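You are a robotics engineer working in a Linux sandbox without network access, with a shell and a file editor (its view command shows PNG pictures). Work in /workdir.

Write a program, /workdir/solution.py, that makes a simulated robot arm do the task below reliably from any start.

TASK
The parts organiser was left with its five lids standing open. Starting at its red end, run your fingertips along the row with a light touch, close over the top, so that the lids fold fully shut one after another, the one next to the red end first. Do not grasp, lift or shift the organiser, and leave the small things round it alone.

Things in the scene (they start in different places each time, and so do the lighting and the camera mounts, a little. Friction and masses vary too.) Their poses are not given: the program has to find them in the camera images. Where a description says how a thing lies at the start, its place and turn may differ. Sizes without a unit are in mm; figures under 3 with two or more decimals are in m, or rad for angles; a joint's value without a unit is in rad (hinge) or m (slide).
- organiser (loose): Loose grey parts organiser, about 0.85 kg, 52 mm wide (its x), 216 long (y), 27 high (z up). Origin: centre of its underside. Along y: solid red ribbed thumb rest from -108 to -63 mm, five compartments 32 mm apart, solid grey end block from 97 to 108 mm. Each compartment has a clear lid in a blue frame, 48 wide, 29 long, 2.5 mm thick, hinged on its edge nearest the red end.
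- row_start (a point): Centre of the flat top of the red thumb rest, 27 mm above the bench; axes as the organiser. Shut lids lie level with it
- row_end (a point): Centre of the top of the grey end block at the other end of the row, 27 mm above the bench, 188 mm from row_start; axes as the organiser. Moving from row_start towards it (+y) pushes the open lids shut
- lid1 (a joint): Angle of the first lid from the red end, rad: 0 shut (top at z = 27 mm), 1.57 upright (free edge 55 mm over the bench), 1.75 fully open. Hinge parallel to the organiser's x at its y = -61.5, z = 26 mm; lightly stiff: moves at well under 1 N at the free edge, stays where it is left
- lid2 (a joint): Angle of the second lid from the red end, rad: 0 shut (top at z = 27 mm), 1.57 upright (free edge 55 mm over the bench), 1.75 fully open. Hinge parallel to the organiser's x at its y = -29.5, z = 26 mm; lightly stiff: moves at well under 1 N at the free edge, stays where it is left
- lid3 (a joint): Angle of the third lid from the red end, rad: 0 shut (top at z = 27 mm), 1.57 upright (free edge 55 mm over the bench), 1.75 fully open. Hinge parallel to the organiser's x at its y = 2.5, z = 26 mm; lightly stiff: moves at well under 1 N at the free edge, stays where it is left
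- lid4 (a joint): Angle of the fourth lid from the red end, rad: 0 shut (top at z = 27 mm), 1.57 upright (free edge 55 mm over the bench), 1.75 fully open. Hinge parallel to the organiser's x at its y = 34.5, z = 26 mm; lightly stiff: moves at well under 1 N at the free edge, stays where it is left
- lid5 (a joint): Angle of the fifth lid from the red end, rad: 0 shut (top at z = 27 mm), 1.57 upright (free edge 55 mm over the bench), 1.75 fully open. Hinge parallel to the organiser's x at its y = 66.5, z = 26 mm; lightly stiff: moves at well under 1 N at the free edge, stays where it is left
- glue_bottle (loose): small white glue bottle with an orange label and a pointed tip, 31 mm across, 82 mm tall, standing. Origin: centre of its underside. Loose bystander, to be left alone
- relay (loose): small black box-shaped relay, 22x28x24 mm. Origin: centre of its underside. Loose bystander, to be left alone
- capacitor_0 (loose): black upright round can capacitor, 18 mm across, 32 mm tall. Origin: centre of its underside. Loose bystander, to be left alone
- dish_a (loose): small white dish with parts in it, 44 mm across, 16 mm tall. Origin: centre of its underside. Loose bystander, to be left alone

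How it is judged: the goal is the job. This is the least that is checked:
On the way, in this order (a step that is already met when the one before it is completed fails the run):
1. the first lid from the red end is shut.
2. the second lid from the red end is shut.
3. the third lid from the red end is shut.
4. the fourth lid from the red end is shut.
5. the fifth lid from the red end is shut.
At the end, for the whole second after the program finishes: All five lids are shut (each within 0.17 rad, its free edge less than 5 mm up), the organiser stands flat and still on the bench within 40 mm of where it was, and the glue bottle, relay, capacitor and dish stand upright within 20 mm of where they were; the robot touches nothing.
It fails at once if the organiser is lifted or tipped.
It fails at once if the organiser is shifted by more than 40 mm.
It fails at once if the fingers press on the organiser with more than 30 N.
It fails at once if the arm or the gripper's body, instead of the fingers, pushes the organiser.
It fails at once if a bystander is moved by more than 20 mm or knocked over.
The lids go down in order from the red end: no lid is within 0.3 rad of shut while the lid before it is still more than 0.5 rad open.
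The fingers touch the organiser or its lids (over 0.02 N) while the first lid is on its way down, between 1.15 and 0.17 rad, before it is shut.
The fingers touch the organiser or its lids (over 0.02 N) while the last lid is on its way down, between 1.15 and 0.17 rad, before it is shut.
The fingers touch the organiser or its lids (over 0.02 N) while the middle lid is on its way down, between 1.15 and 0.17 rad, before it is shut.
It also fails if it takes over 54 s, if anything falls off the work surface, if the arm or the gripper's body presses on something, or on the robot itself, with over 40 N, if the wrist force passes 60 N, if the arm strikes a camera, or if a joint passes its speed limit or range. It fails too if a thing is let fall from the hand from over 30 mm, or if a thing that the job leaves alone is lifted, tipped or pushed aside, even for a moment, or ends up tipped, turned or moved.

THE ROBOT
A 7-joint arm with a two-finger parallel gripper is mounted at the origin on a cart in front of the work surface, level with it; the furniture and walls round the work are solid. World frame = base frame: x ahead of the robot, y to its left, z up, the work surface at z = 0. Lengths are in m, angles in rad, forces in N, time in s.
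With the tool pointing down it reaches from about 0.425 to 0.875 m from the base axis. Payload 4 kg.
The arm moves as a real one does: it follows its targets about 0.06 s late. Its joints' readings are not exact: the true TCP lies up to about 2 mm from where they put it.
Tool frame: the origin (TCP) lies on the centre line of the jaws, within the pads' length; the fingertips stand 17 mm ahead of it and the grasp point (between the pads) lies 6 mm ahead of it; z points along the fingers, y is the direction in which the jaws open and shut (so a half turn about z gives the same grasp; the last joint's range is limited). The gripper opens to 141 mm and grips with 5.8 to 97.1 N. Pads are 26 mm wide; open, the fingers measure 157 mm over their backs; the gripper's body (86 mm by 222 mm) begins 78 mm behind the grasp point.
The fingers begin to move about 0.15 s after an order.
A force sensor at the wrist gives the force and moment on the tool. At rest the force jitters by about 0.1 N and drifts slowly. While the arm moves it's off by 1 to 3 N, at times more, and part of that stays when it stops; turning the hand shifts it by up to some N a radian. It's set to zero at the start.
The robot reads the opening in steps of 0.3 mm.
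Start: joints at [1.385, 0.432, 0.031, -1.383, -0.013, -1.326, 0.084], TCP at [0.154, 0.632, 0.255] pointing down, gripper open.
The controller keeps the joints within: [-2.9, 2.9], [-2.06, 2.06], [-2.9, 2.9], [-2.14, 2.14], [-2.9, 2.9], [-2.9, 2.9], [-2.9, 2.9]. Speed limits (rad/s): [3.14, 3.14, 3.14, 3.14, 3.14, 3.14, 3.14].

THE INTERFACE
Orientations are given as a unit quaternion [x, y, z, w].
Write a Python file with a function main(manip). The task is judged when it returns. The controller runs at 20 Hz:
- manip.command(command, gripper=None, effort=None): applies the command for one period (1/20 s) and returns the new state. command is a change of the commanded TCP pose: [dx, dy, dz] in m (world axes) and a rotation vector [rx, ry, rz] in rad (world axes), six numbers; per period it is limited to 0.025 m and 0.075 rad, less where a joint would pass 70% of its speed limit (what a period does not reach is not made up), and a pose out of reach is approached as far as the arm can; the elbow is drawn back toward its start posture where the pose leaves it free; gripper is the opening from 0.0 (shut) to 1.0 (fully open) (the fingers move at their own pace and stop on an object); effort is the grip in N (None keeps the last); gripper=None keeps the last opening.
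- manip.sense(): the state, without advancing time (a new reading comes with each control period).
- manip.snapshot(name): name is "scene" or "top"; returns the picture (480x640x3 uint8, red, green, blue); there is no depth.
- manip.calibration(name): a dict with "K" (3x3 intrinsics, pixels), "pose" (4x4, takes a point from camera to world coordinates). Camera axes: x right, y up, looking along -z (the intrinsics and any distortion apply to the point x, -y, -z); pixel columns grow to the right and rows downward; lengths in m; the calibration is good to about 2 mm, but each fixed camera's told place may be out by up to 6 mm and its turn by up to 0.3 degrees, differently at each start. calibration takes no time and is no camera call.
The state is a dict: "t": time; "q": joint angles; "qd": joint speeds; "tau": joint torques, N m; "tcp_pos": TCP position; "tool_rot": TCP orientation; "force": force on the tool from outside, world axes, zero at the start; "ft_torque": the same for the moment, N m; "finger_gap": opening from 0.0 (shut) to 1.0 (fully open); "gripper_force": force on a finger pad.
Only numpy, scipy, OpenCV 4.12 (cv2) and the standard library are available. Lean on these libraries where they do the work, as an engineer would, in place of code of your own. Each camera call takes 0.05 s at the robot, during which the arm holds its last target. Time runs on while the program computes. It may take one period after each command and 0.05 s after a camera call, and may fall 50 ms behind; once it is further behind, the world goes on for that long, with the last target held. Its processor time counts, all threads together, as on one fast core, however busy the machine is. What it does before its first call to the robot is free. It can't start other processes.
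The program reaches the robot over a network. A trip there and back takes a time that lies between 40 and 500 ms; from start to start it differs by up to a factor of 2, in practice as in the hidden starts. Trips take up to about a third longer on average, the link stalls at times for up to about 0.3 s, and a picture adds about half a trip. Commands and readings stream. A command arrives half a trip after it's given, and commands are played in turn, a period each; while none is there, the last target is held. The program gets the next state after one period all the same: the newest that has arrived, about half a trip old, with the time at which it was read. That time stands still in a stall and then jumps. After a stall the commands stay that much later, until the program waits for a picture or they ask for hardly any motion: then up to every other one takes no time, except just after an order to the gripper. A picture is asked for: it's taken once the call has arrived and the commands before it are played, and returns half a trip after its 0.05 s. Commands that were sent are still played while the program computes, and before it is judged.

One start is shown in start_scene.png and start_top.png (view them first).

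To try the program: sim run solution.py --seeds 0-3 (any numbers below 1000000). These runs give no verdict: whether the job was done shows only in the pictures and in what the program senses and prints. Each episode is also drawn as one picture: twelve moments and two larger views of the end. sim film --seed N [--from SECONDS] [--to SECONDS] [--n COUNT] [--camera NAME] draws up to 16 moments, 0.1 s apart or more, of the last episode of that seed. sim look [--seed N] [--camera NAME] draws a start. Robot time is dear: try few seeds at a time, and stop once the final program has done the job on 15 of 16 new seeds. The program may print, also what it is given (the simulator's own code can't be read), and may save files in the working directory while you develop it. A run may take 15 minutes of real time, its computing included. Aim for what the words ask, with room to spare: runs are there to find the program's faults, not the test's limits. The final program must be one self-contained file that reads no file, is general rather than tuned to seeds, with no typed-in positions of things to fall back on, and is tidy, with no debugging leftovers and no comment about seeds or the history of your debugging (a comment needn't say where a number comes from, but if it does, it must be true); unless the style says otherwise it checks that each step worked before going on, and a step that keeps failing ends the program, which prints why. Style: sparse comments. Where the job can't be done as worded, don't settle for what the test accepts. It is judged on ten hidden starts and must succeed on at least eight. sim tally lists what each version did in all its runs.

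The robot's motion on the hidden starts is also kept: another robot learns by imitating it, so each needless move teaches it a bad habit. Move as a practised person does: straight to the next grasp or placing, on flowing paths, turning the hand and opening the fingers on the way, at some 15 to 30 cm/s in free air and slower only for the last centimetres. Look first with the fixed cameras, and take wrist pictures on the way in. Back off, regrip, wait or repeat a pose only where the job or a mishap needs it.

View /workdir/start_scene.png

View /workdir/start_top.png

```bash
cd /workdir; ls -la; sim --help; python3 -c "import sys; print(sys.version)"; python3 -c "import cv2, scipy; print(cv2.__version__)"; nproc
```

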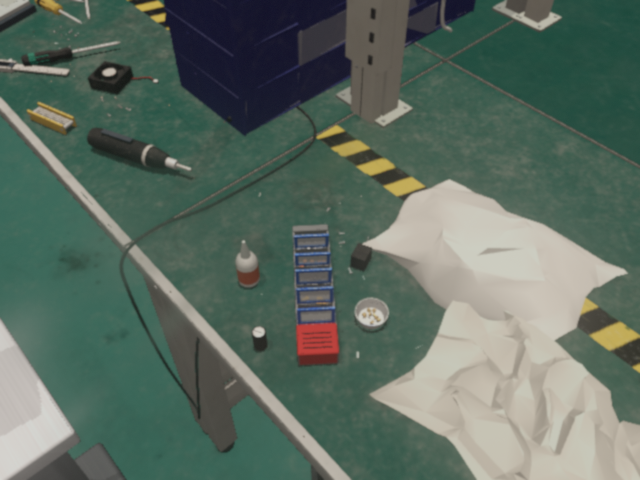

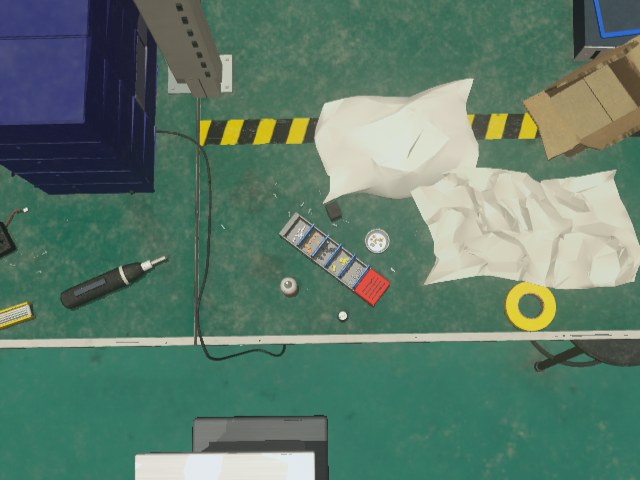

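```text
total 700
drwxr-xr-x  3 agent agent   4096 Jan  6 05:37 .
drwxr-xr-x 23 root  root    4096 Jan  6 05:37 ..
drwxr-xr-x  2 agent agent   4096 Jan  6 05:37 pics
-rw-r--r--  1 agent agent 334515 Jan  1  1970 start_scene.png
-rw-r--r--  1 agent agent 365036 Jan  1  1970 start_top.png
usage: sim [-h] {run,look,film,tally} ...

positional arguments:
  {run,look,film,tally}

options:
  -h, --help            show this help message and exit
3.13.15 (main, Aug  5 2026, 12:25:43) [GCC 15.3.0]
4.12.0
4
```

```bash
cd /workdir; for c in run look film tally; do sim $c --help; done; for s in 1 2 3 4 5 6; do sim look --seed $s; done; ls pics
```

```text
usage: sim run [-h] [--seeds SEEDS] [--film] program

positional arguments:
  program

options:
  -h, --help     show this help message and exit
  --seeds SEEDS
  --film
usage: sim look [-h] [--seed SEED] [--camera CAMERA]

options:
  -h, --help       show this help message and exit
  --seed SEED
  --camera CAMERA
usage: sim film [-h] [--seed SEED] [--from START] [--to STOP] [--n N]
                [--camera CAMERA]

options:
  -h, --help       show this help message and exit
  --seed SEED
  --from START
  --to STOP
  --n N
  --camera CAMERA
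usage: sim tally [-h] [program]

positional arguments:
  program

options:
  -h, --help  show this help message and exit
picture: /workdir/pics/look_1.png
picture: /workdir/pics/look_2.png
picture: /workdir/pics/look_3.png
picture: /workdir/pics/look_4.png
picture: /workdir/pics/look_5.png
picture: /workdir/pics/look_6.png
look_1.png
look_2.png
look_3.png
look_4.png
look_5.png
look_6.png
```

```bash
cd /workdir; python3 -c "
import cv2,numpy as np
ims=[cv2.imread(f'pics/look_{s}.png') for s in range(1,7)]
print(ims[0].shape)
cv2.imwrite('m.png',np.vstack([np.hstack(ims[i:i+2]) for i in (0,2,4)]) if ims[0].shape[1]<700 else np.vstack(ims[:3]))
cv2.imwrite('m2.png',np.vstack(ims[3:]))
"
```

View /workdir/m.png

```text
(480, 640, 3)
```

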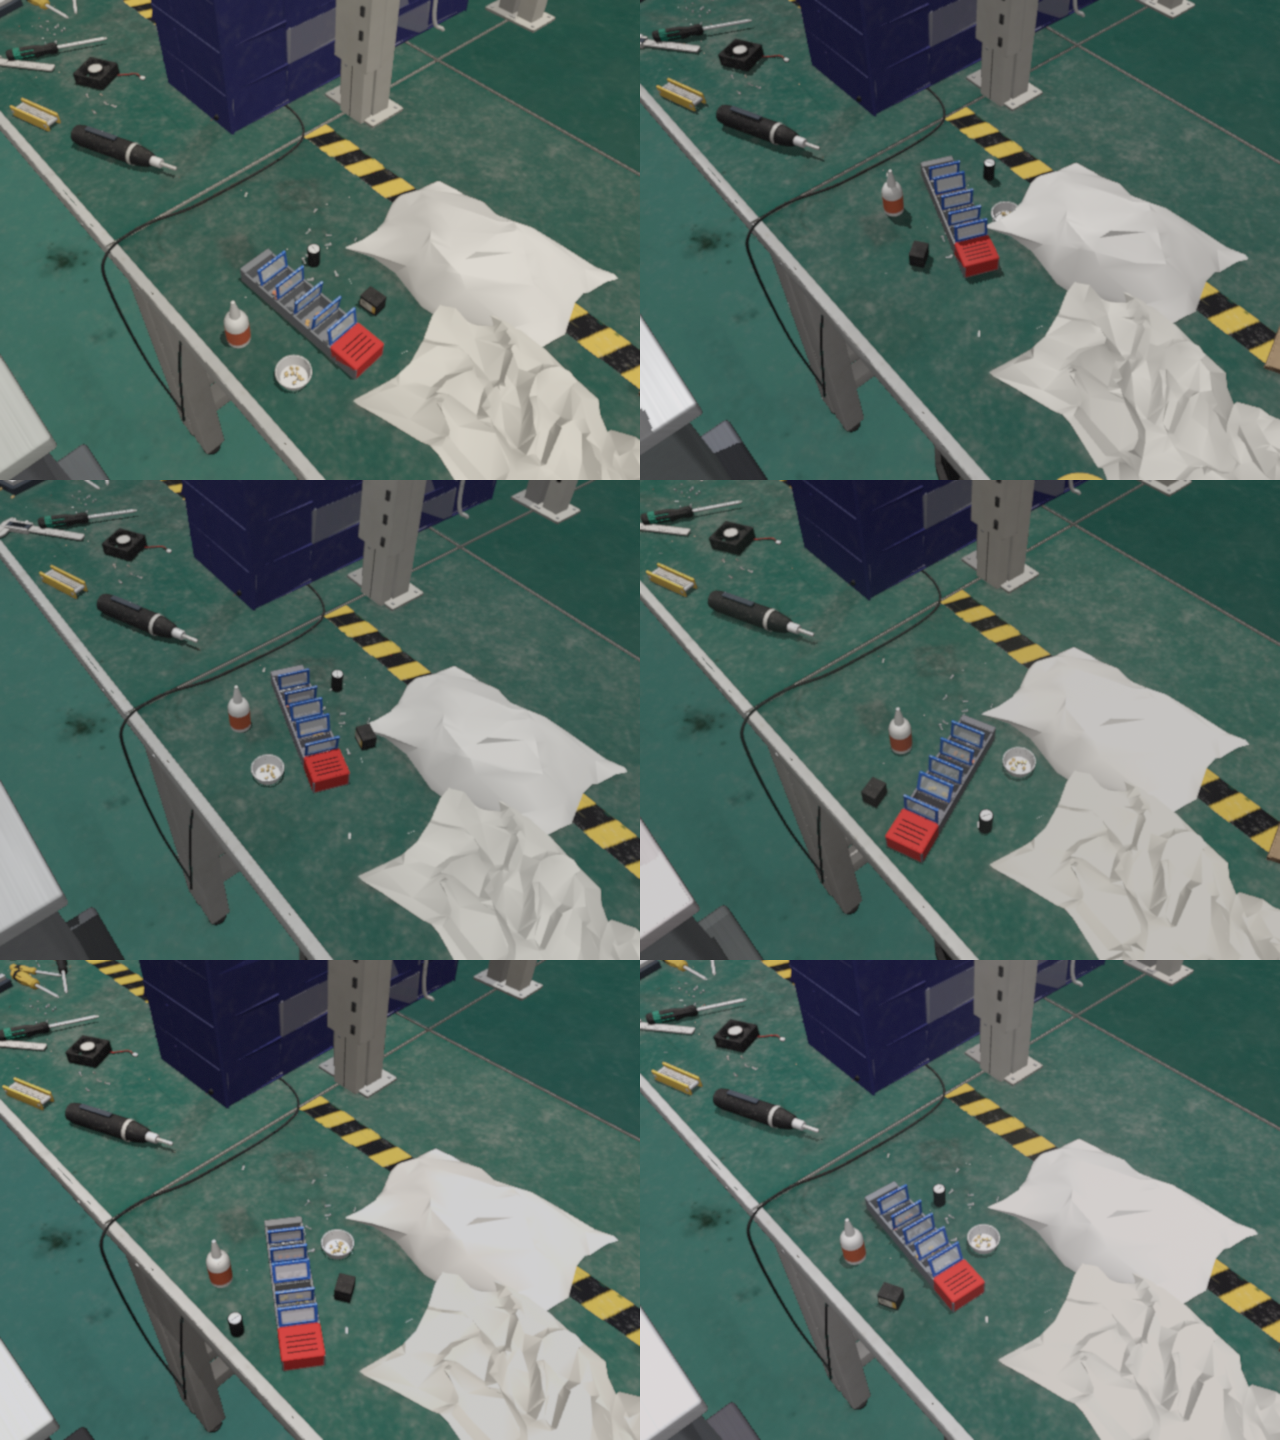

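```bash
cd /workdir; mkdir -p data; cat > cap.py <<'E'
import numpy as np, pickle, time
def main(manip):
    s=manip.sense(); print(s)
    d={n:(manip.snapshot(n),manip.calibration(n)) for n in("top","scene")}
    for n in d: print(n,d[n][1])
    print(manip.sense()['t'])
    pickle.dump(d,open(f'data/cap_{time.time():.2f}.pkl','wb'))
E
sim run cap.py --seeds 1-4; ls data pics
for s in $(seq 1 12); do sim look --seed $s --camera top; done
```

```text
seed 1: ran (1.85 s)
  peaks (forces smoothed over 0.04 s; joint_speed as a share of its limit): {'wrist_N': 0.68, 'joint_speed': 0.0}
  printed:
    {'t': 0.0, 'q': array([ 1.3828334 ,  0.43730137,  0.03415459, -1.38813026, -0.01312589,
           -1.3236361 ,  0.08577607]), 'qd': array([-0.00084217, -0.0066452 ,  0.00038323,  0.0063053 , -0.00147698,
            0.00250592,  0.000463  ]), 'tau': array([ -0.28109184, -33.82285851,  -2.08666942,  14.75044784,
            -1.61624581,  -0.16935141,   0.04884178]), 'tcp_pos': array([0.15289287, 0.63062718, 0.25013461]), 'tool_rot': array([ 0.78650707,  0.61757008, -0.0032398 ,  0.00182351]), 'force': array([0., 0., 0.]), 'ft_torque': array([ 0.00310822, -0.00711147,  0.002104  ]), 'gripper_force': 0.0, 'finger_gap': 0.9997438087105038}
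    top {'K': array([[732.71062618,   0.        , 310.45816996],
           [  0.        , 732.71062618, 244.29247901],
           [  0.        ,   0.        ,   1.        ]]), 'pose': array([[-0.01906124,  0.9861373 , -0.16483293,  0.29084608],
           [-0.999812  , -0.01821442,  0.00664756, -0.17119378],
           [ 0.00355307,  0.16492865,  0.9862991 ,  1.33645704],
           [ 0.        ,  0.        ,  0.        ,  1.        ]])}
    scene {'K': array([[624.57930456,   0.        , 313.17923984],
           [  0.        , 624.57930456, 241.20708004],
           [  0.        ,   0.        ,   1.        ]]), 'pose': array([[ 0.75244426,  0.5009519 , -0.42763867,  0.18562597],
           [-0.65865065,  0.56967903, -0.49157414, -0.58587514],
           [-0.00263821,  0.65154663,  0.758604  ,  0.69105388],
           [ 0.        ,  0.        ,  0.        ,  1.        ]])}
    0.4667
seed 2: ran (2.02 s)
  peaks (forces smoothed over 0.04 s; joint_speed as a share of its limit): {'wrist_N': 0.68, 'joint_speed': 0.0}
  printed:
    {'t': 0.0, 'q': array([ 1.38283629,  0.43730144,  0.03415597, -1.38812833, -0.01312822,
           -1.32363438,  0.0857775 ]), 'qd': array([ 9.76714634e-04, -6.15390428e-03, -2.08331959e-04,  4.34235207e-03,
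           -1.62898856e-03,  1.87762139e-03,  8.23639731e-05]), 'tau': array([-2.87988197e-01, -3.38643858e+01, -2.15428755e+00,  1.46960985e+01,
           -1.64415244e+00, -1.83657073e-01,  6.13499720e-04]), 'tcp_pos': array([0.15289129, 0.63062926, 0.25013544]), 'tool_rot': array([ 0.78650607,  0.61757137, -0.0032379 ,  0.0018229 ]), 'force': array([0., 0., 0.]), 'ft_torque': array([ 0.0007828 ,  0.00408389, -0.00222424]), 'gripper_force': 0.0, 'finger_gap': 0.9997438087105038}
    top {'K': array([[732.71062618,   0.        , 310.45816996],
           [  0.        , 732.71062618, 244.29247901],
           [  0.        ,   0.        ,   1.        ]]), 'pose': array([[-0.02898369,  0.98244767, -0.18427293,  0.277118  ],
           [-0.99954621, -0.02999922, -0.00272489, -0.17871834],
           [-0.0082051 ,  0.18411033,  0.98287134,  1.36532602],
           [ 0.        ,  0.        ,  0.        ,  1.        ]])}
    scene {'K': array([[624.57930456,   0.        , 313.17923984],
           [  0.        , 624.57930456, 241.20708004],
           [  0.        ,   0.        ,   1.        ]]), 'pose': array([[ 0.75847365,  0.49977321, -0.41826364,  0.16478991],
           [-0.65170102,  0.58349588, -0.48458059, -0.60455994],
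           [ 0.00187471,  0.64012444,  0.76826895,  0.6969769 ],
           [ 0.        ,  0.        ,  0.        ,  1.        ]])}
    0.6167
seed 3: ran (1.98 s)
  peaks (forces smoothed over 0.04 s; joint_speed as a share of its limit): {'wrist_N': 0.68, 'joint_speed': 0.0}
  printed:
    {'t': 0.0, 'q': array([ 1.38283421,  0.43730105,  0.03415383, -1.38812857, -0.01312301,
           -1.32363723,  0.08577818]), 'qd': array([ 3.33962195e-04, -5.91088092e-03, -1.18926380e-03,  4.62905122e-03,
           -2.22555769e-03,  8.22021164e-04, -7.82147188e-05]), 'tau': array([ -0.24205552, -33.84506576,  -2.13066706,  14.65478089,
            -1.64532866,  -0.15739733,   0.05828403]), 'tcp_pos': array([0.15289189, 0.63062763, 0.25013542]), 'tool_rot': array([ 0.78650792,  0.61756901, -0.00324032,  0.00182232]), 'force': array([0., 0., 0.]), 'ft_torque': array([-0.00206866, -0.00287581, -0.00439761]), 'gripper_force': 0.0, 'finger_gap': 0.9997438087105038}
    top {'K': array([[732.71062618,   0.        , 310.45816996],
           [  0.        , 732.71062618, 244.29247901],
           [  0.        ,   0.        ,   1.        ]]), 'pose': array([[-0.01232634,  0.98504843, -0.17183614,  0.29236831],
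           [-0.99991185, -0.01299082, -0.00274296, -0.17914447],
           [-0.00493425,  0.17178718,  0.98512173,  1.36024292],
           [ 0.        ,  0.        ,  0.        ,  1.        ]])}
    scene {'K': array([[624.57930456,   0.        , 313.17923984],
           [  0.        , 624.57930456, 241.20708004],
           [  0.        ,   0.        ,   1.        ]]), 'pose': array([[ 0.78856116,  0.45799749, -0.41037739,  0.17434289],
           [-0.61467433,  0.60723061, -0.50343466, -0.59288381],
           [ 0.01862191,  0.64923746,  0.76035777,  0.70124091],
           [ 0.        ,  0.        ,  0.        ,  1.        ]])}
    0.5917
seed 4: ran (2.07 s)
  peaks (forces smoothed over 0.04 s; joint_speed as a share of its limit): {'wrist_N': 0.68, 'joint_speed': 0.0}
  printed:
    {'t': 0.0, 'q': array([ 1.3828339 ,  0.43730146,  0.03415536, -1.38812685, -0.01312544,
           -1.32363737,  0.08577353]), 'qd': array([-1.46899754e-04, -7.13934090e-03, -1.51156809e-03,  5.53045894e-03,
           -1.75329396e-03,  1.32458469e-03, -8.14073686e-05]), 'tau': array([-2.71752228e-01, -3.39010005e+01, -2.14720005e+00,  1.47043954e+01,
           -1.66590992e+00, -1.24096567e-01, -1.03464306e-02]), 'tcp_pos': array([0.15289216, 0.63062852, 0.25013595]), 'tool_rot': array([ 0.78650596,  0.6175715 , -0.00323931,  0.00182253]), 'force': array([0., 0., 0.]), 'ft_torque': array([ 0.0081682 , -0.00586674,  0.00877171]), 'gripper_force': 0.0, 'finger_gap': 0.9997438087105038}
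    top {'K': array([[732.71062618,   0.        , 310.45816996],
           [  0.        , 732.71062618, 244.29247901],
           [  0.        ,   0.        ,   1.        ]]), 'pose': array([[-0.032474  ,  0.98112001, -0.19065407,  0.29303615],
           [-0.99946802, -0.03130099,  0.00916158, -0.17298705],
           [ 0.00302095,  0.19085016,  0.98161453,  1.33305478],
           [ 0.        ,  0.        ,  0.        ,  1.        ]])}
    scene {'K': array([[624.57930456,   0.        , 313.17923984],
           [  0.        , 624.57930456, 241.20708004],
           [  0.        ,   0.        ,   1.        ]]), 'pose': array([[ 0.75030129,  0.51682276, -0.41224047,  0.18083105],
           [-0.66109224,  0.58867123, -0.46521311, -0.58207416],
           [ 0.00224138,  0.62157897,  0.7833483 ,  0.71270882],
           [ 0.        ,  0.        ,  0.        ,  1.        ]])}
    0.6667
4 run
data:
cap_1799213921.48.pkl
cap_1799213921.58.pkl
cap_1799213921.82.pkl

pics:
look_1.png
look_2.png
look_3.png
look_4.png
look_5.png
look_6.png
picture: /workdir/pics/look_7.png
picture: /workdir/pics/look_8.png
picture: /workdir/pics/look_9.png
picture: /workdir/pics/look_10.png
picture: /workdir/pics/look_11.png
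picture: /workdir/pics/look_12.png
picture: /workdir/pics/look_13.png
picture: /workdir/pics/look_14.png
picture: /workdir/pics/look_15.png
picture: /workdir/pics/look_16.png
picture: /workdir/pics/look_17.png
picture: /workdir/pics/look_18.png
```

```bash
cd /workdir; ls -la data; python3 -c "
import cv2,numpy as np
ims=[cv2.resize(cv2.imread(f'pics/look_{s}.png')[130:370,200:460],None,fx=1.7,fy=1.7,interpolation=cv2.INTER_CUBIC) for s in range(7,19)]
cv2.imwrite('m.png',np.vstack([np.hstack(ims[i:i+4]) for i in (0,4,8)]))
"
```

View /workdir/m.png

```text
total 5420
drwxr-xr-x 2 agent agent    4096 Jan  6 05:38 .
drwxr-xr-x 4 agent agent    4096 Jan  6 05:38 ..
-rw-r--r-- 1 agent agent 1844023 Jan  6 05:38 cap_1799213921.48.pkl
-rw-r--r-- 1 agent agent 1844023 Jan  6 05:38 cap_1799213921.58.pkl
-rw-r--r-- 1 agent agent 1844023 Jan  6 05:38 cap_1799213921.82.pkl
```

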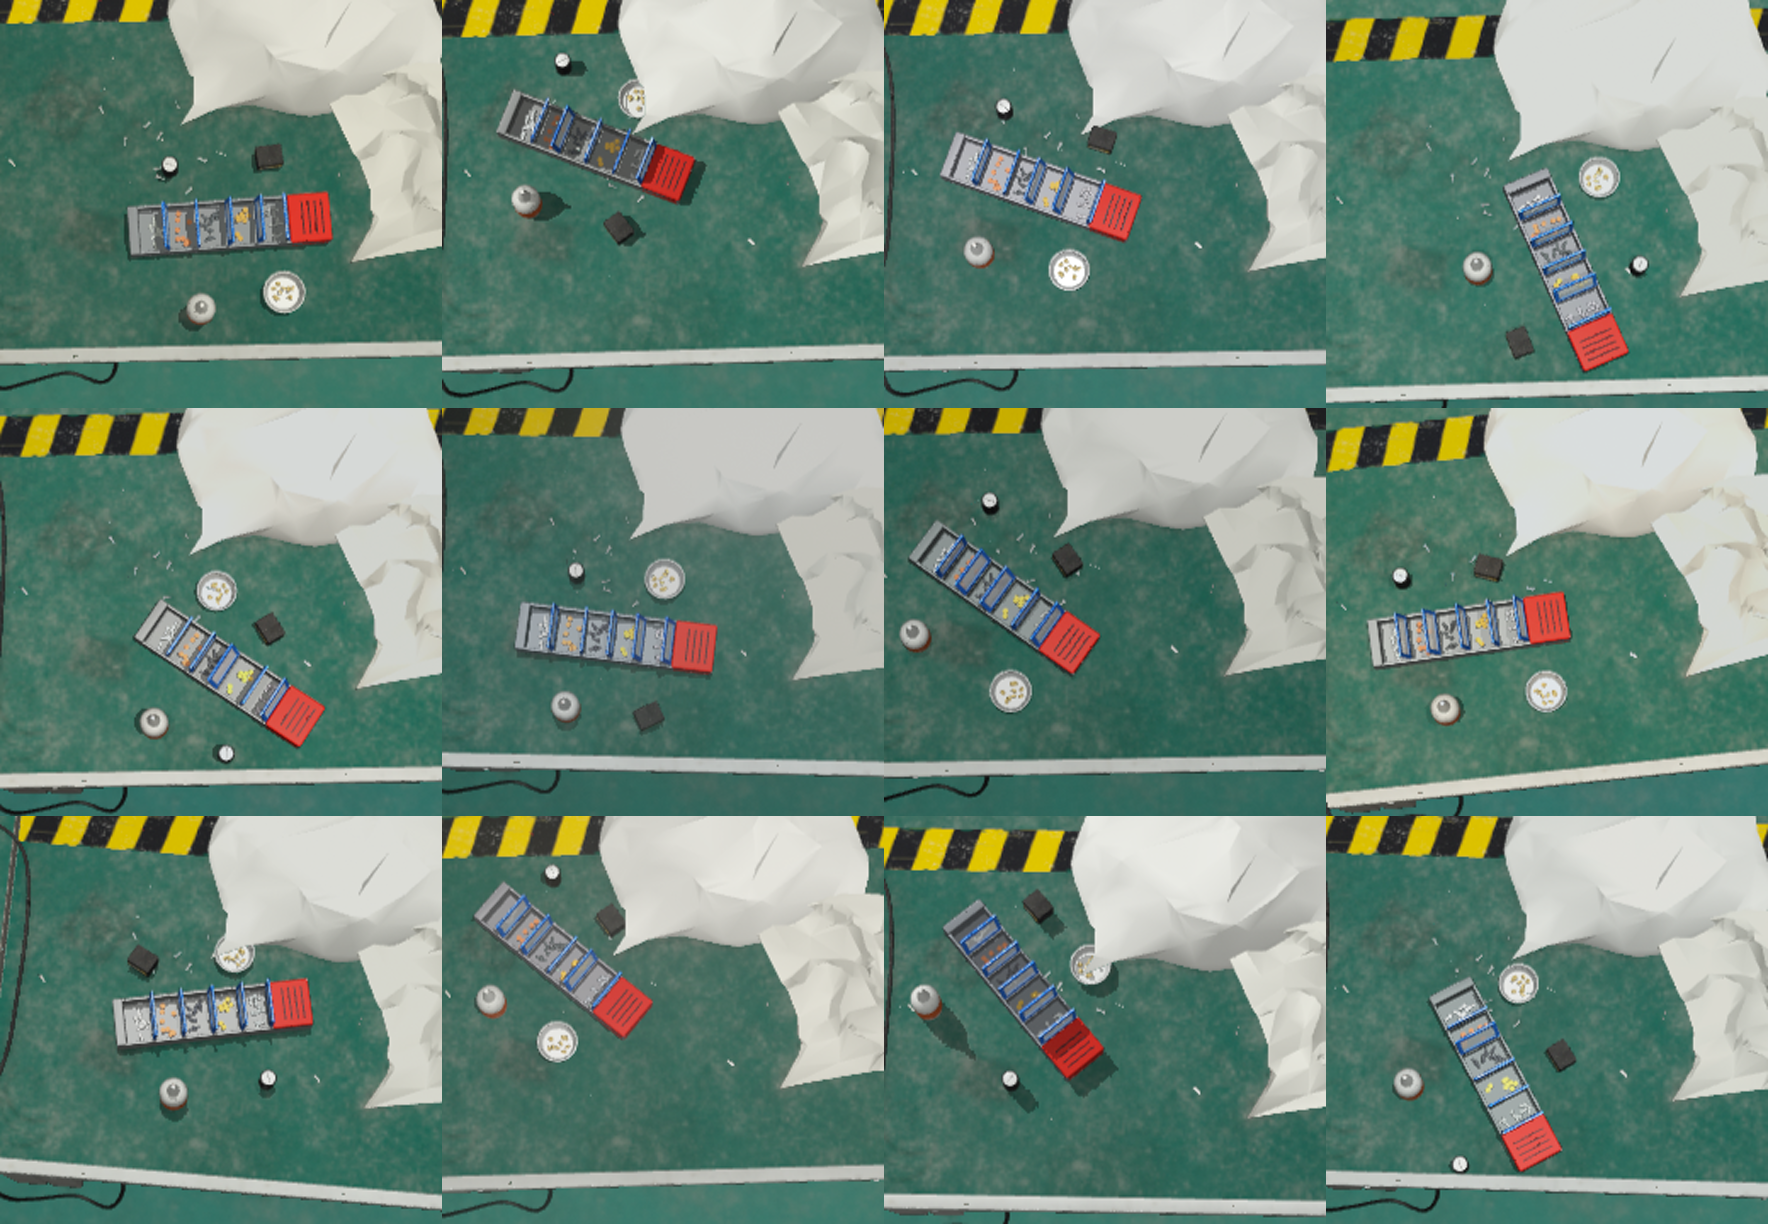

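```bash
cd /workdir; cat > t1.py <<'E'
import pickle,glob,cv2,numpy as np
rows=[]
for f in sorted(glob.glob('data/cap*')):
    d=pickle.load(open(f,'rb')); r=[]
    for n in d:
        im,c=d[n]; a=im.astype(np.float32); R,G,B=a[...,0],a[...,1],a[...,2]
        red=(R-np.maximum(G,B))/(R+10); blue=(B-np.maximum(R,G))/(B+10)
        m=(red>.55).astype(np.uint8); k,l,st,ce=cv2.connectedComponentsWithStats(m); i=1+st[1:,4].argmax(); x,y=ce[i].astype(int)
        sl=(slice(y-120,y+30),slice(x-130,x+40))
        for v in (im[...,::-1],cv2.cvtColor(np.clip(np.maximum(red,blue)*300,0,255).astype(np.uint8),cv2.COLOR_GRAY2BGR)):
            r.append(cv2.resize(v[sl],None,fx=3,fy=3,interpolation=cv2.INTER_NEAREST))
    rows.append(np.hstack(r))
cv2.imwrite('m.png',np.vstack(rows))
def bp(c,u,v,z=0):
    K,T=c['K'],c['pose']; r=T[:3,:3]@[(u-K[0,2])/K[0,0],-(v-K[1,2])/K[1,1],-1]; return T[:3,3]+r*(z-T[2,3])/r[2]
c=d['top'][1]
for p in [(155,190),(50,190),(200,95),(320,340),(425,283),(330,200)]: print(p,bp(c,*p))
E
python3 t1.py
```

View /workdir/m.png

```text
(155, 190) [0.6651504  0.10319655 0.        ]
(50, 190) [0.67138909 0.30020328 0.        ]
(200, 95) [0.85195714 0.01800453 0.        ]
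(320, 340) [ 0.37525227 -0.19694449  0.        ]
(425, 283) [ 0.4729068  -0.39320867  0.        ]
(330, 200) [ 0.63536681 -0.22481163  0.        ]
```

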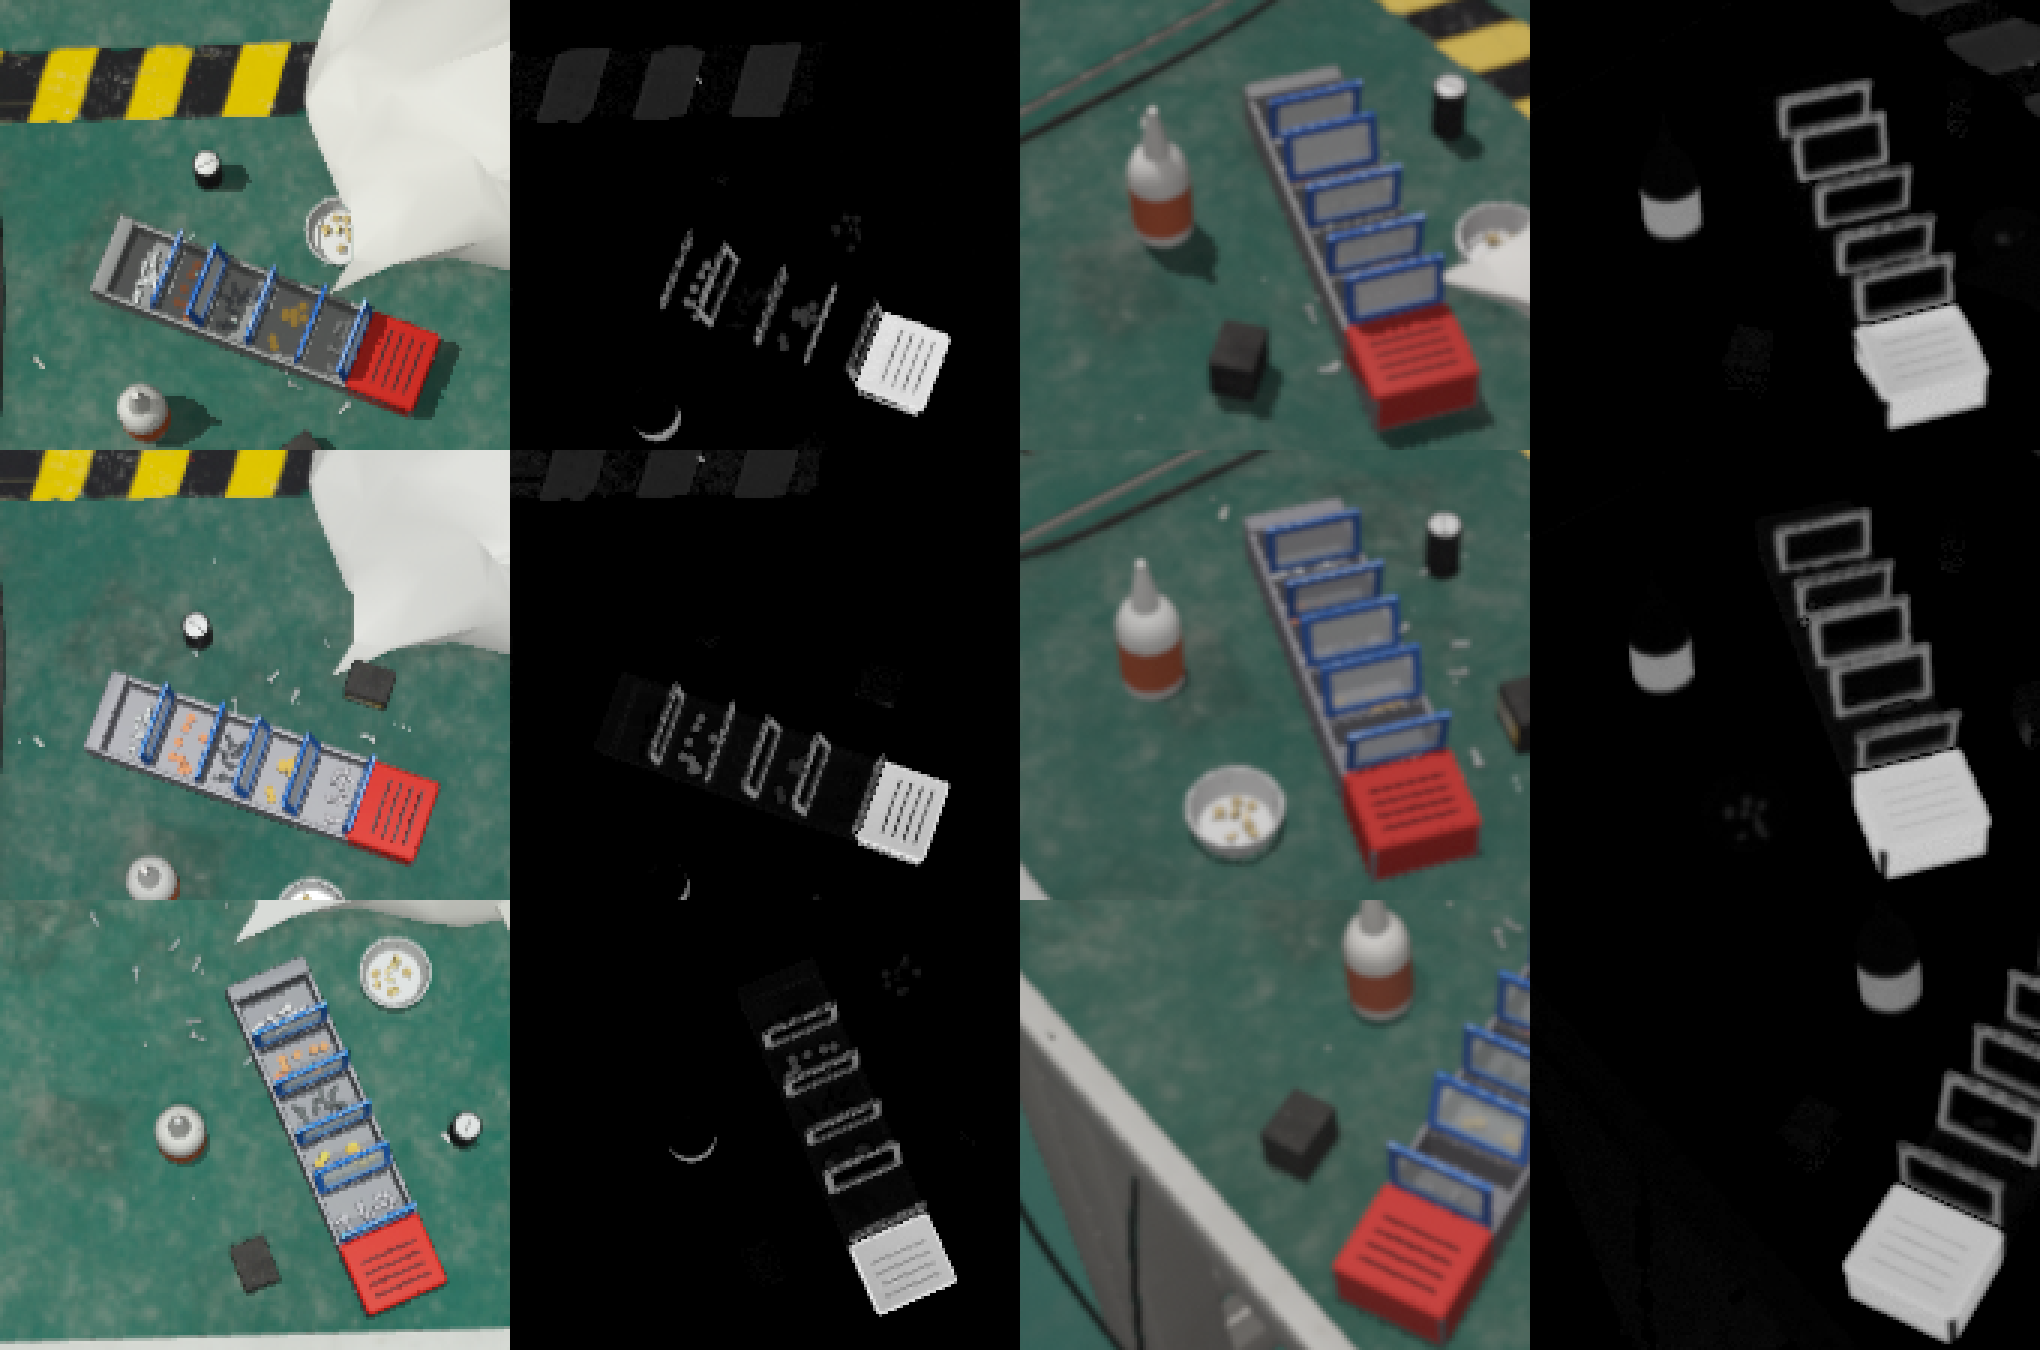

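```bash
cd /workdir; cat > vis.py <<'E'
import cv2
import numpy as np
from scipy.ndimage import map_coordinates
from scipy.optimize import minimize
from scipy.spatial.transform import Rotation

# Organiser, in its own frame (m).
TOP = 0.027
HINGE_Y = -0.0615 + 0.032 * np.arange(5)
HINGE_Z = 0.026
REST = np.array([[x, y, z] for x in (-0.026, 0.026) for y in (-0.108, -0.063) for z in (0, TOP)])
LID_ANGLES = np.arange(-0.1, 1.86, 0.05)


class Failure(Exception):
    pass


def lid_frames():
    """Points along the blue frames, indexed [lid, angle, point]."""
    edge = [(x, r) for x in np.linspace(-0.021, 0.021, 7) for r in (0.0015, 0.0275)]
    side = [(x, r) for x in (-0.0225, 0.0225) for r in np.linspace(0.006, 0.024, 4)]
    x, r = np.array(edge + side).T
    angle = LID_ANGLES[:, None]
    y = HINGE_Y[:, None, None] + r * np.cos(angle)
    return np.stack(np.broadcast_arrays(x, y, HINGE_Z + r * np.sin(angle)), axis=-1)


FRAMES = lid_frames()


def to_world(pose, points):
    """pose is the organiser's (x, y, yaw)."""
    return points @ Rotation.from_euler("z", pose[2]).as_matrix().T + [pose[0], pose[1], 0]


class View:
    """One picture, reduced to how red and how blue each pixel is."""

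    def __init__(self, image, calibration):
        self.K, self.T = np.array(calibration["K"]), np.array(calibration["pose"])
        r, g, b = cv2.split(image.astype(np.float32))
        self.red = np.clip((r - np.maximum(g, b)) / (r + 10), 0, 0.7)
        self.blue = cv2.GaussianBlur(np.clip((b - np.maximum(r, g)) / (b + 25), 0, 1), (0, 0), 0.7)

    def project(self, points):
        p = ((points - self.T[:3, 3]) @ self.T[:3, :3] * [1, -1, -1]) @ self.K.T
        return p[..., :2] / p[..., 2:]

    def unproject(self, pixel, height):
        ray = self.T[:3, :3] @ (np.linalg.solve(self.K, [*pixel, 1]) * [1, -1, -1])
        return self.T[:3, 3] + ray * (height - self.T[2, 3]) / ray[2]

    @staticmethod
    def sample(channel, pixels):
        return map_coordinates(channel, [pixels[..., 1], pixels[..., 0]], order=1)

    def lid_scores(self, pose, step=1):
        return self.sample(self.blue, self.project(to_world(pose, FRAMES[:, ::step]))).mean(axis=-1)

    def rest_score(self, pose):
        """Red inside the thumb rest's outline less red outside it."""
        hull = cv2.convexHull(self.project(to_world(pose, REST)).astype(np.float32))[:, 0]
        sides = np.roll(hull, -1, axis=0) - hull
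        lengths = np.linalg.norm(sides, axis=1) + 1e-6
        outward = (sides[:, ::-1] * [1, -1] / lengths[:, None])[:, None]
        rim = hull[:, None] + sides[:, None] * np.linspace(0.1, 0.9, 7)[:, None]
        contrast = self.sample(self.red, rim - 1.2 * outward) - self.sample(self.red, rim + 1.2 * outward)
        return np.average(contrast.mean(axis=1), weights=lengths)

    def score(self, pose, step=2):
        return self.lid_scores(pose, step).max(axis=1).mean() + 0.3 * self.rest_score(pose)

    def refine(self, pose):
        simplex = pose + np.vstack([np.zeros(3), np.diag([0.003, 0.003, 0.03])])
        options = dict(initial_simplex=simplex, xatol=5e-4, fatol=5e-4, maxfev=120)
        return minimize(lambda p: -self.score(p), pose, method="Nelder-Mead", options=options).x

    def find(self):
        """The organiser's pose: a row of blue frames leading away from a red block."""
        _, _, stats, centres = cv2.connectedComponentsWithStats((self.red > 0.55).astype(np.uint8))
        guesses = []
        for centre in centres[1:][stats[1:, cv2.CC_STAT_AREA] > 250]:
            rest = self.unproject(centre, 0.6 * TOP)
            for yaw in np.radians(np.arange(0, 360, 4)):
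                guesses.append(np.array([*(rest - to_world([0, 0, yaw], REST.mean(axis=0)))[:2], yaw]))
        if not guesses:
            return None
        pose = self.refine(max(guesses, key=lambda p: self.score(p, step=6)))
        return pose

    def lid_angles(self, pose):
        return LID_ANGLES[self.lid_scores(pose).argmax(axis=1)]
E
cat > t2.py <<'E'
import pickle,glob,time,sys
from vis import *
np.set_printoptions(precision=3,suppress=True)
rows=[]
for f in sorted(glob.glob('data/cap*')):
    d=pickle.load(open(f,'rb')); r=[]
    for n in d:
        t=time.time(); v=View(*d[n]); p=v.find(); t=time.time()-t
        a=v.lid_angles(p); print(n,p,a,v.lid_scores(p).max(1),round(v.rest_score(p),2),round(t,3))
        im=cv2.resize(d[n][0][...,::-1],None,fx=4,fy=4,interpolation=cv2.INTER_CUBIC)
        P=np.vstack([REST]+[FRAMES[i,v.lid_scores(p)[i].argmax()] for i in range(5)])
        for u in v.project(to_world(p,P)): cv2.circle(im,tuple((u*4+1.5).round().astype(int)),1,(0,255,255),-1)
        x,y=(v.project(to_world(p,np.array([0,0,.03])))*4).astype(int)
        r.append(im[y-330:y+330,x-300:x+300])
    rows.append(np.vstack(r))
cv2.imwrite('m.png',np.hstack(rows))
E
python3 t2.py
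```

View /workdir/m.png

```text
top [ 0.586 -0.138  5.888] [1.5  1.65 1.65 1.35 1.7 ] [0.218 0.241 0.219 0.251 0.201] 0.62 0.032
scene [ 0.577 -0.135  5.879] [1.5  1.7  1.65 1.35 1.7 ] [0.276 0.253 0.256 0.292 0.287] 0.36 0.03
top [ 0.536 -0.142  5.933] [1.6  1.3  1.3  1.65 1.45] [0.219 0.25  0.241 0.218 0.226] 0.6 0.027
scene [ 0.535 -0.136  5.934] [1.7  1.35 1.4  1.7  1.55] [0.229 0.282 0.29  0.237 0.251] 0.4 0.031
top [ 0.468 -0.236  5.09 ] [1.55 1.25 1.5  1.5  1.5 ] [0.204 0.257 0.231 0.235 0.223] 0.65 0.029
scene [ 0.47  -0.237  5.09 ] [1.55 1.3  1.45 1.45 1.5 ] [0.229 0.288 0.256 0.247 0.241] 0.47 0.028
```

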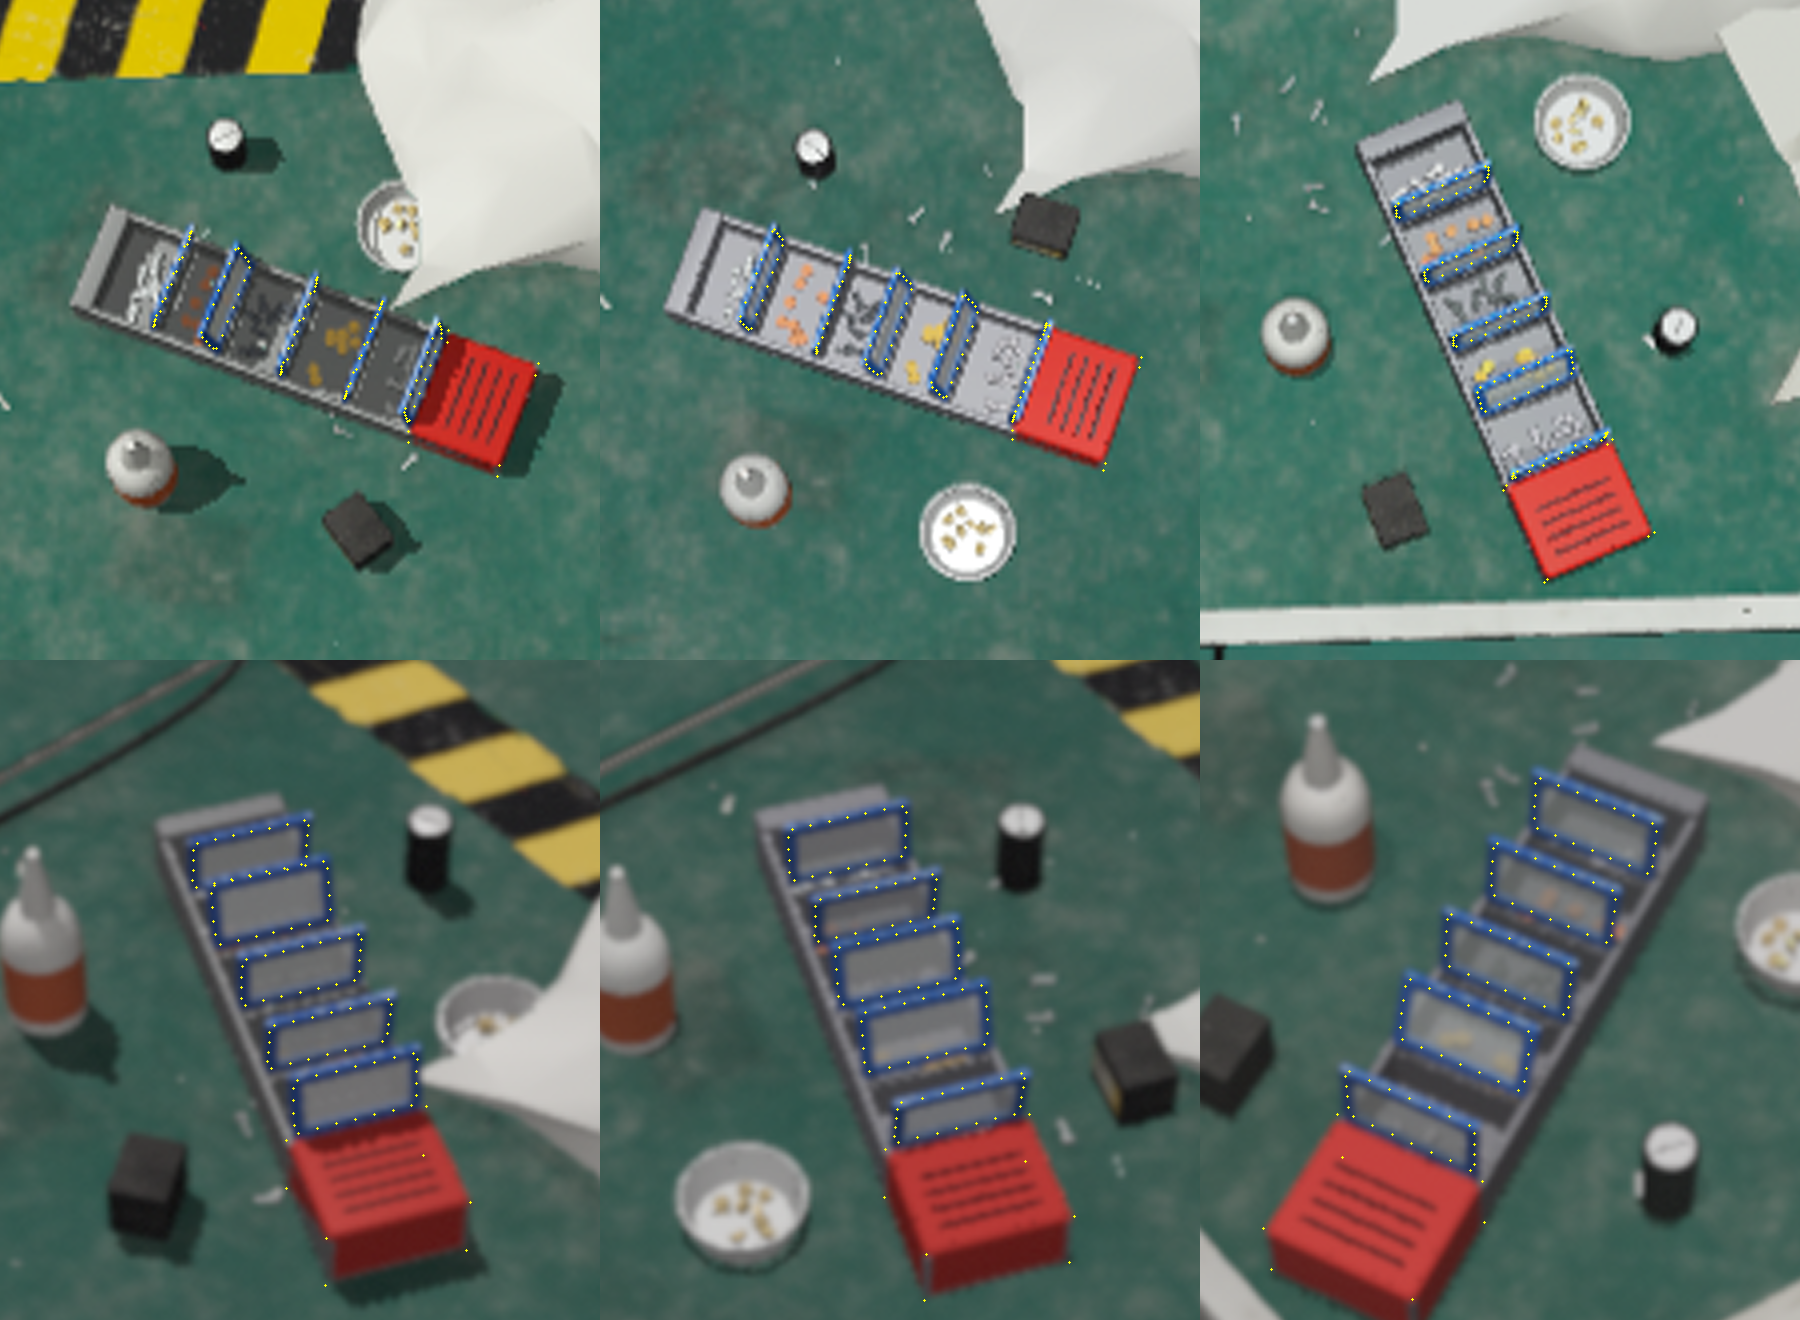

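```bash
cd /workdir; cat > mot.py <<'E'

DT = 0.05
TIP = 0.017
LOG = []

class Arm:
    def __init__(self, manip):
        self.manip = manip
        self.state = manip.sense()
        self.pos = np.array(self.state["tcp_pos"])
        self.rot = Rotation.from_quat(self.state["tool_rot"])
        self.tag = 0

    def step(self, pos, rot=None, gripper=None):
        rot = self.rot if rot is None else rot
        self.state = s = self.manip.command([*(pos - self.pos), *(rot * self.rot.inv()).as_rotvec()], gripper=gripper)
        self.pos, self.rot = np.array(pos), rot
        LOG.append([self.tag, s['t'], *pos, *s['tcp_pos'], *s['force'], *(Rotation.from_quat(s['tool_rot'])*rot.inv()).as_rotvec(), *s['q'], s['finger_gap']])
        return self.state

def ease(n):
    u = np.arange(1, n + 1) / n
    return u * u * (3 - 2 * u)

def main(manip):
    import pickle, time
    from scipy.interpolate import BSpline
    from scipy.spatial.transform import Slerp
    np.set_printoptions(precision=4, suppress=True, linewidth=150)
    d = {n: (manip.snapshot(n), manip.calibration(n)) for n in ("top", "scene")}
    poses = [View(*d[n]).find() for n in d]
    pose = np.mean(poses, axis=0); print(poses)
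    arm = Arm(manip)
    rot = Rotation.from_euler("z", pose[2]) * Rotation.from_euler("x", np.pi)
    goal = to_world(pose, np.array([0, -0.092, TOP + TIP + 0.008]))
    pol = lambda p: np.array([np.arctan2(p[1], p[0]), np.hypot(p[0], p[1]), p[2]])
    a, b = pol(arm.pos), pol(goal)
    c = np.array([a, [(a[0]*2+b[0])/3, 0.52, 0.25], [b[0], b[1], 0.22], [b[0], b[1], 0.15], b])
    q = BSpline([0,0,0,0,.6,1,1,1,1], c, 3)(np.linspace(0, 1, 400))
    P = np.c_[q[:,1]*np.cos(q[:,0]), q[:,1]*np.sin(q[:,0]), q[:,2]]
    L = np.r_[0, np.cumsum(np.linalg.norm(np.diff(P, axis=0), axis=1))]
    sl = Slerp([0,1], Rotation.concatenate([arm.rot, rot]))
    for u in ease(int(L[-1]/0.2/DT)):
        arm.step(np.array([np.interp(u*L[-1], L, P[:,k]) for k in range(3)]), sl(min(1,u/.9)), 0.0)
    arm.tag = 1
    F=[arm.step(arm.pos)['force'] for _ in range(16)]
    f0=np.mean(F[-4:],axis=0)
    arm.tag = 2
    for _ in range(200):
        s=arm.step(arm.pos-[0,0,0.0002])
        if s['force'][2]-f0[2]>1.5: break
    zc=s['tcp_pos'][2]
    arm.tag = 3
    for _ in range(10): s=arm.step(arm.pos)
    arm.tag = 4
    p0=arm.pos.copy()
    for u in ease(10): arm.step(p0+[0,0,u*0.004])
    for _ in range(10): s=arm.step(arm.pos)
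    print('zc',zc,'now',s['tcp_pos'])
    d['scene2']=(manip.snapshot('scene'),d['scene'][1])
    arm.tag = 5
    p0=arm.pos.copy(); dv=np.array([-np.sin(pose[2]),np.cos(pose[2]),0])
    for u in np.linspace(0,1,80)[1:]: arm.step(p0+dv*u*0.19)
    arm.tag = 6
    p0=arm.pos.copy()
    for u in ease(16): arm.step(p0+[0,0,u*0.08])
    for n in ("top","scene"):
        d[n+'_end']=(manip.snapshot(n),d[n][1])
    v=View(*d['scene_end']); p=v.refine(poses[1]); print(p-poses[1], v.lid_angles(p), v.lid_scores(p).max(1))
    pickle.dump((d,np.array(LOG),pose),open(f'data/run_{pose[0]:.3f}_{time.time():.0f}.pkl','wb'))
E
cat vis.py mot.py > exp.py; sim run exp.py --seeds 3; ls data; python3 -c "import matplotlib"
```

```text
seed 3: ran (19.37 s, 0.07 s of it while the program computed)
  peaks (forces smoothed over 0.04 s; joint_speed as a share of its limit): {'wrist_N': 22.22, 'joint_speed': 0.15}
  printed:
    [array([ 0.5358, -0.1418,  5.9332]), array([ 0.5351, -0.1362,  5.9343])]
    zc 0.04532296690223997 now [ 0.5047 -0.2244  0.0467]
    [ 0.0006  0.0016 -0.0013] [0.2  0.2  0.15 0.2  0.05] [0.3297 0.3294 0.3059 0.3008 0.2492]
seed 3 drawn, picture: /workdir/pics/film_5_3.png
1 run
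cap_1799213921.48.pkl
cap_1799213921.58.pkl
cap_1799213921.82.pkl
run_0.535_1799214136.pkl
Traceback (most recent call last):
  File "<string>", line 1, in <module>
    import matplotlib
ModuleNotFoundError: No module named 'matplotlib'
```

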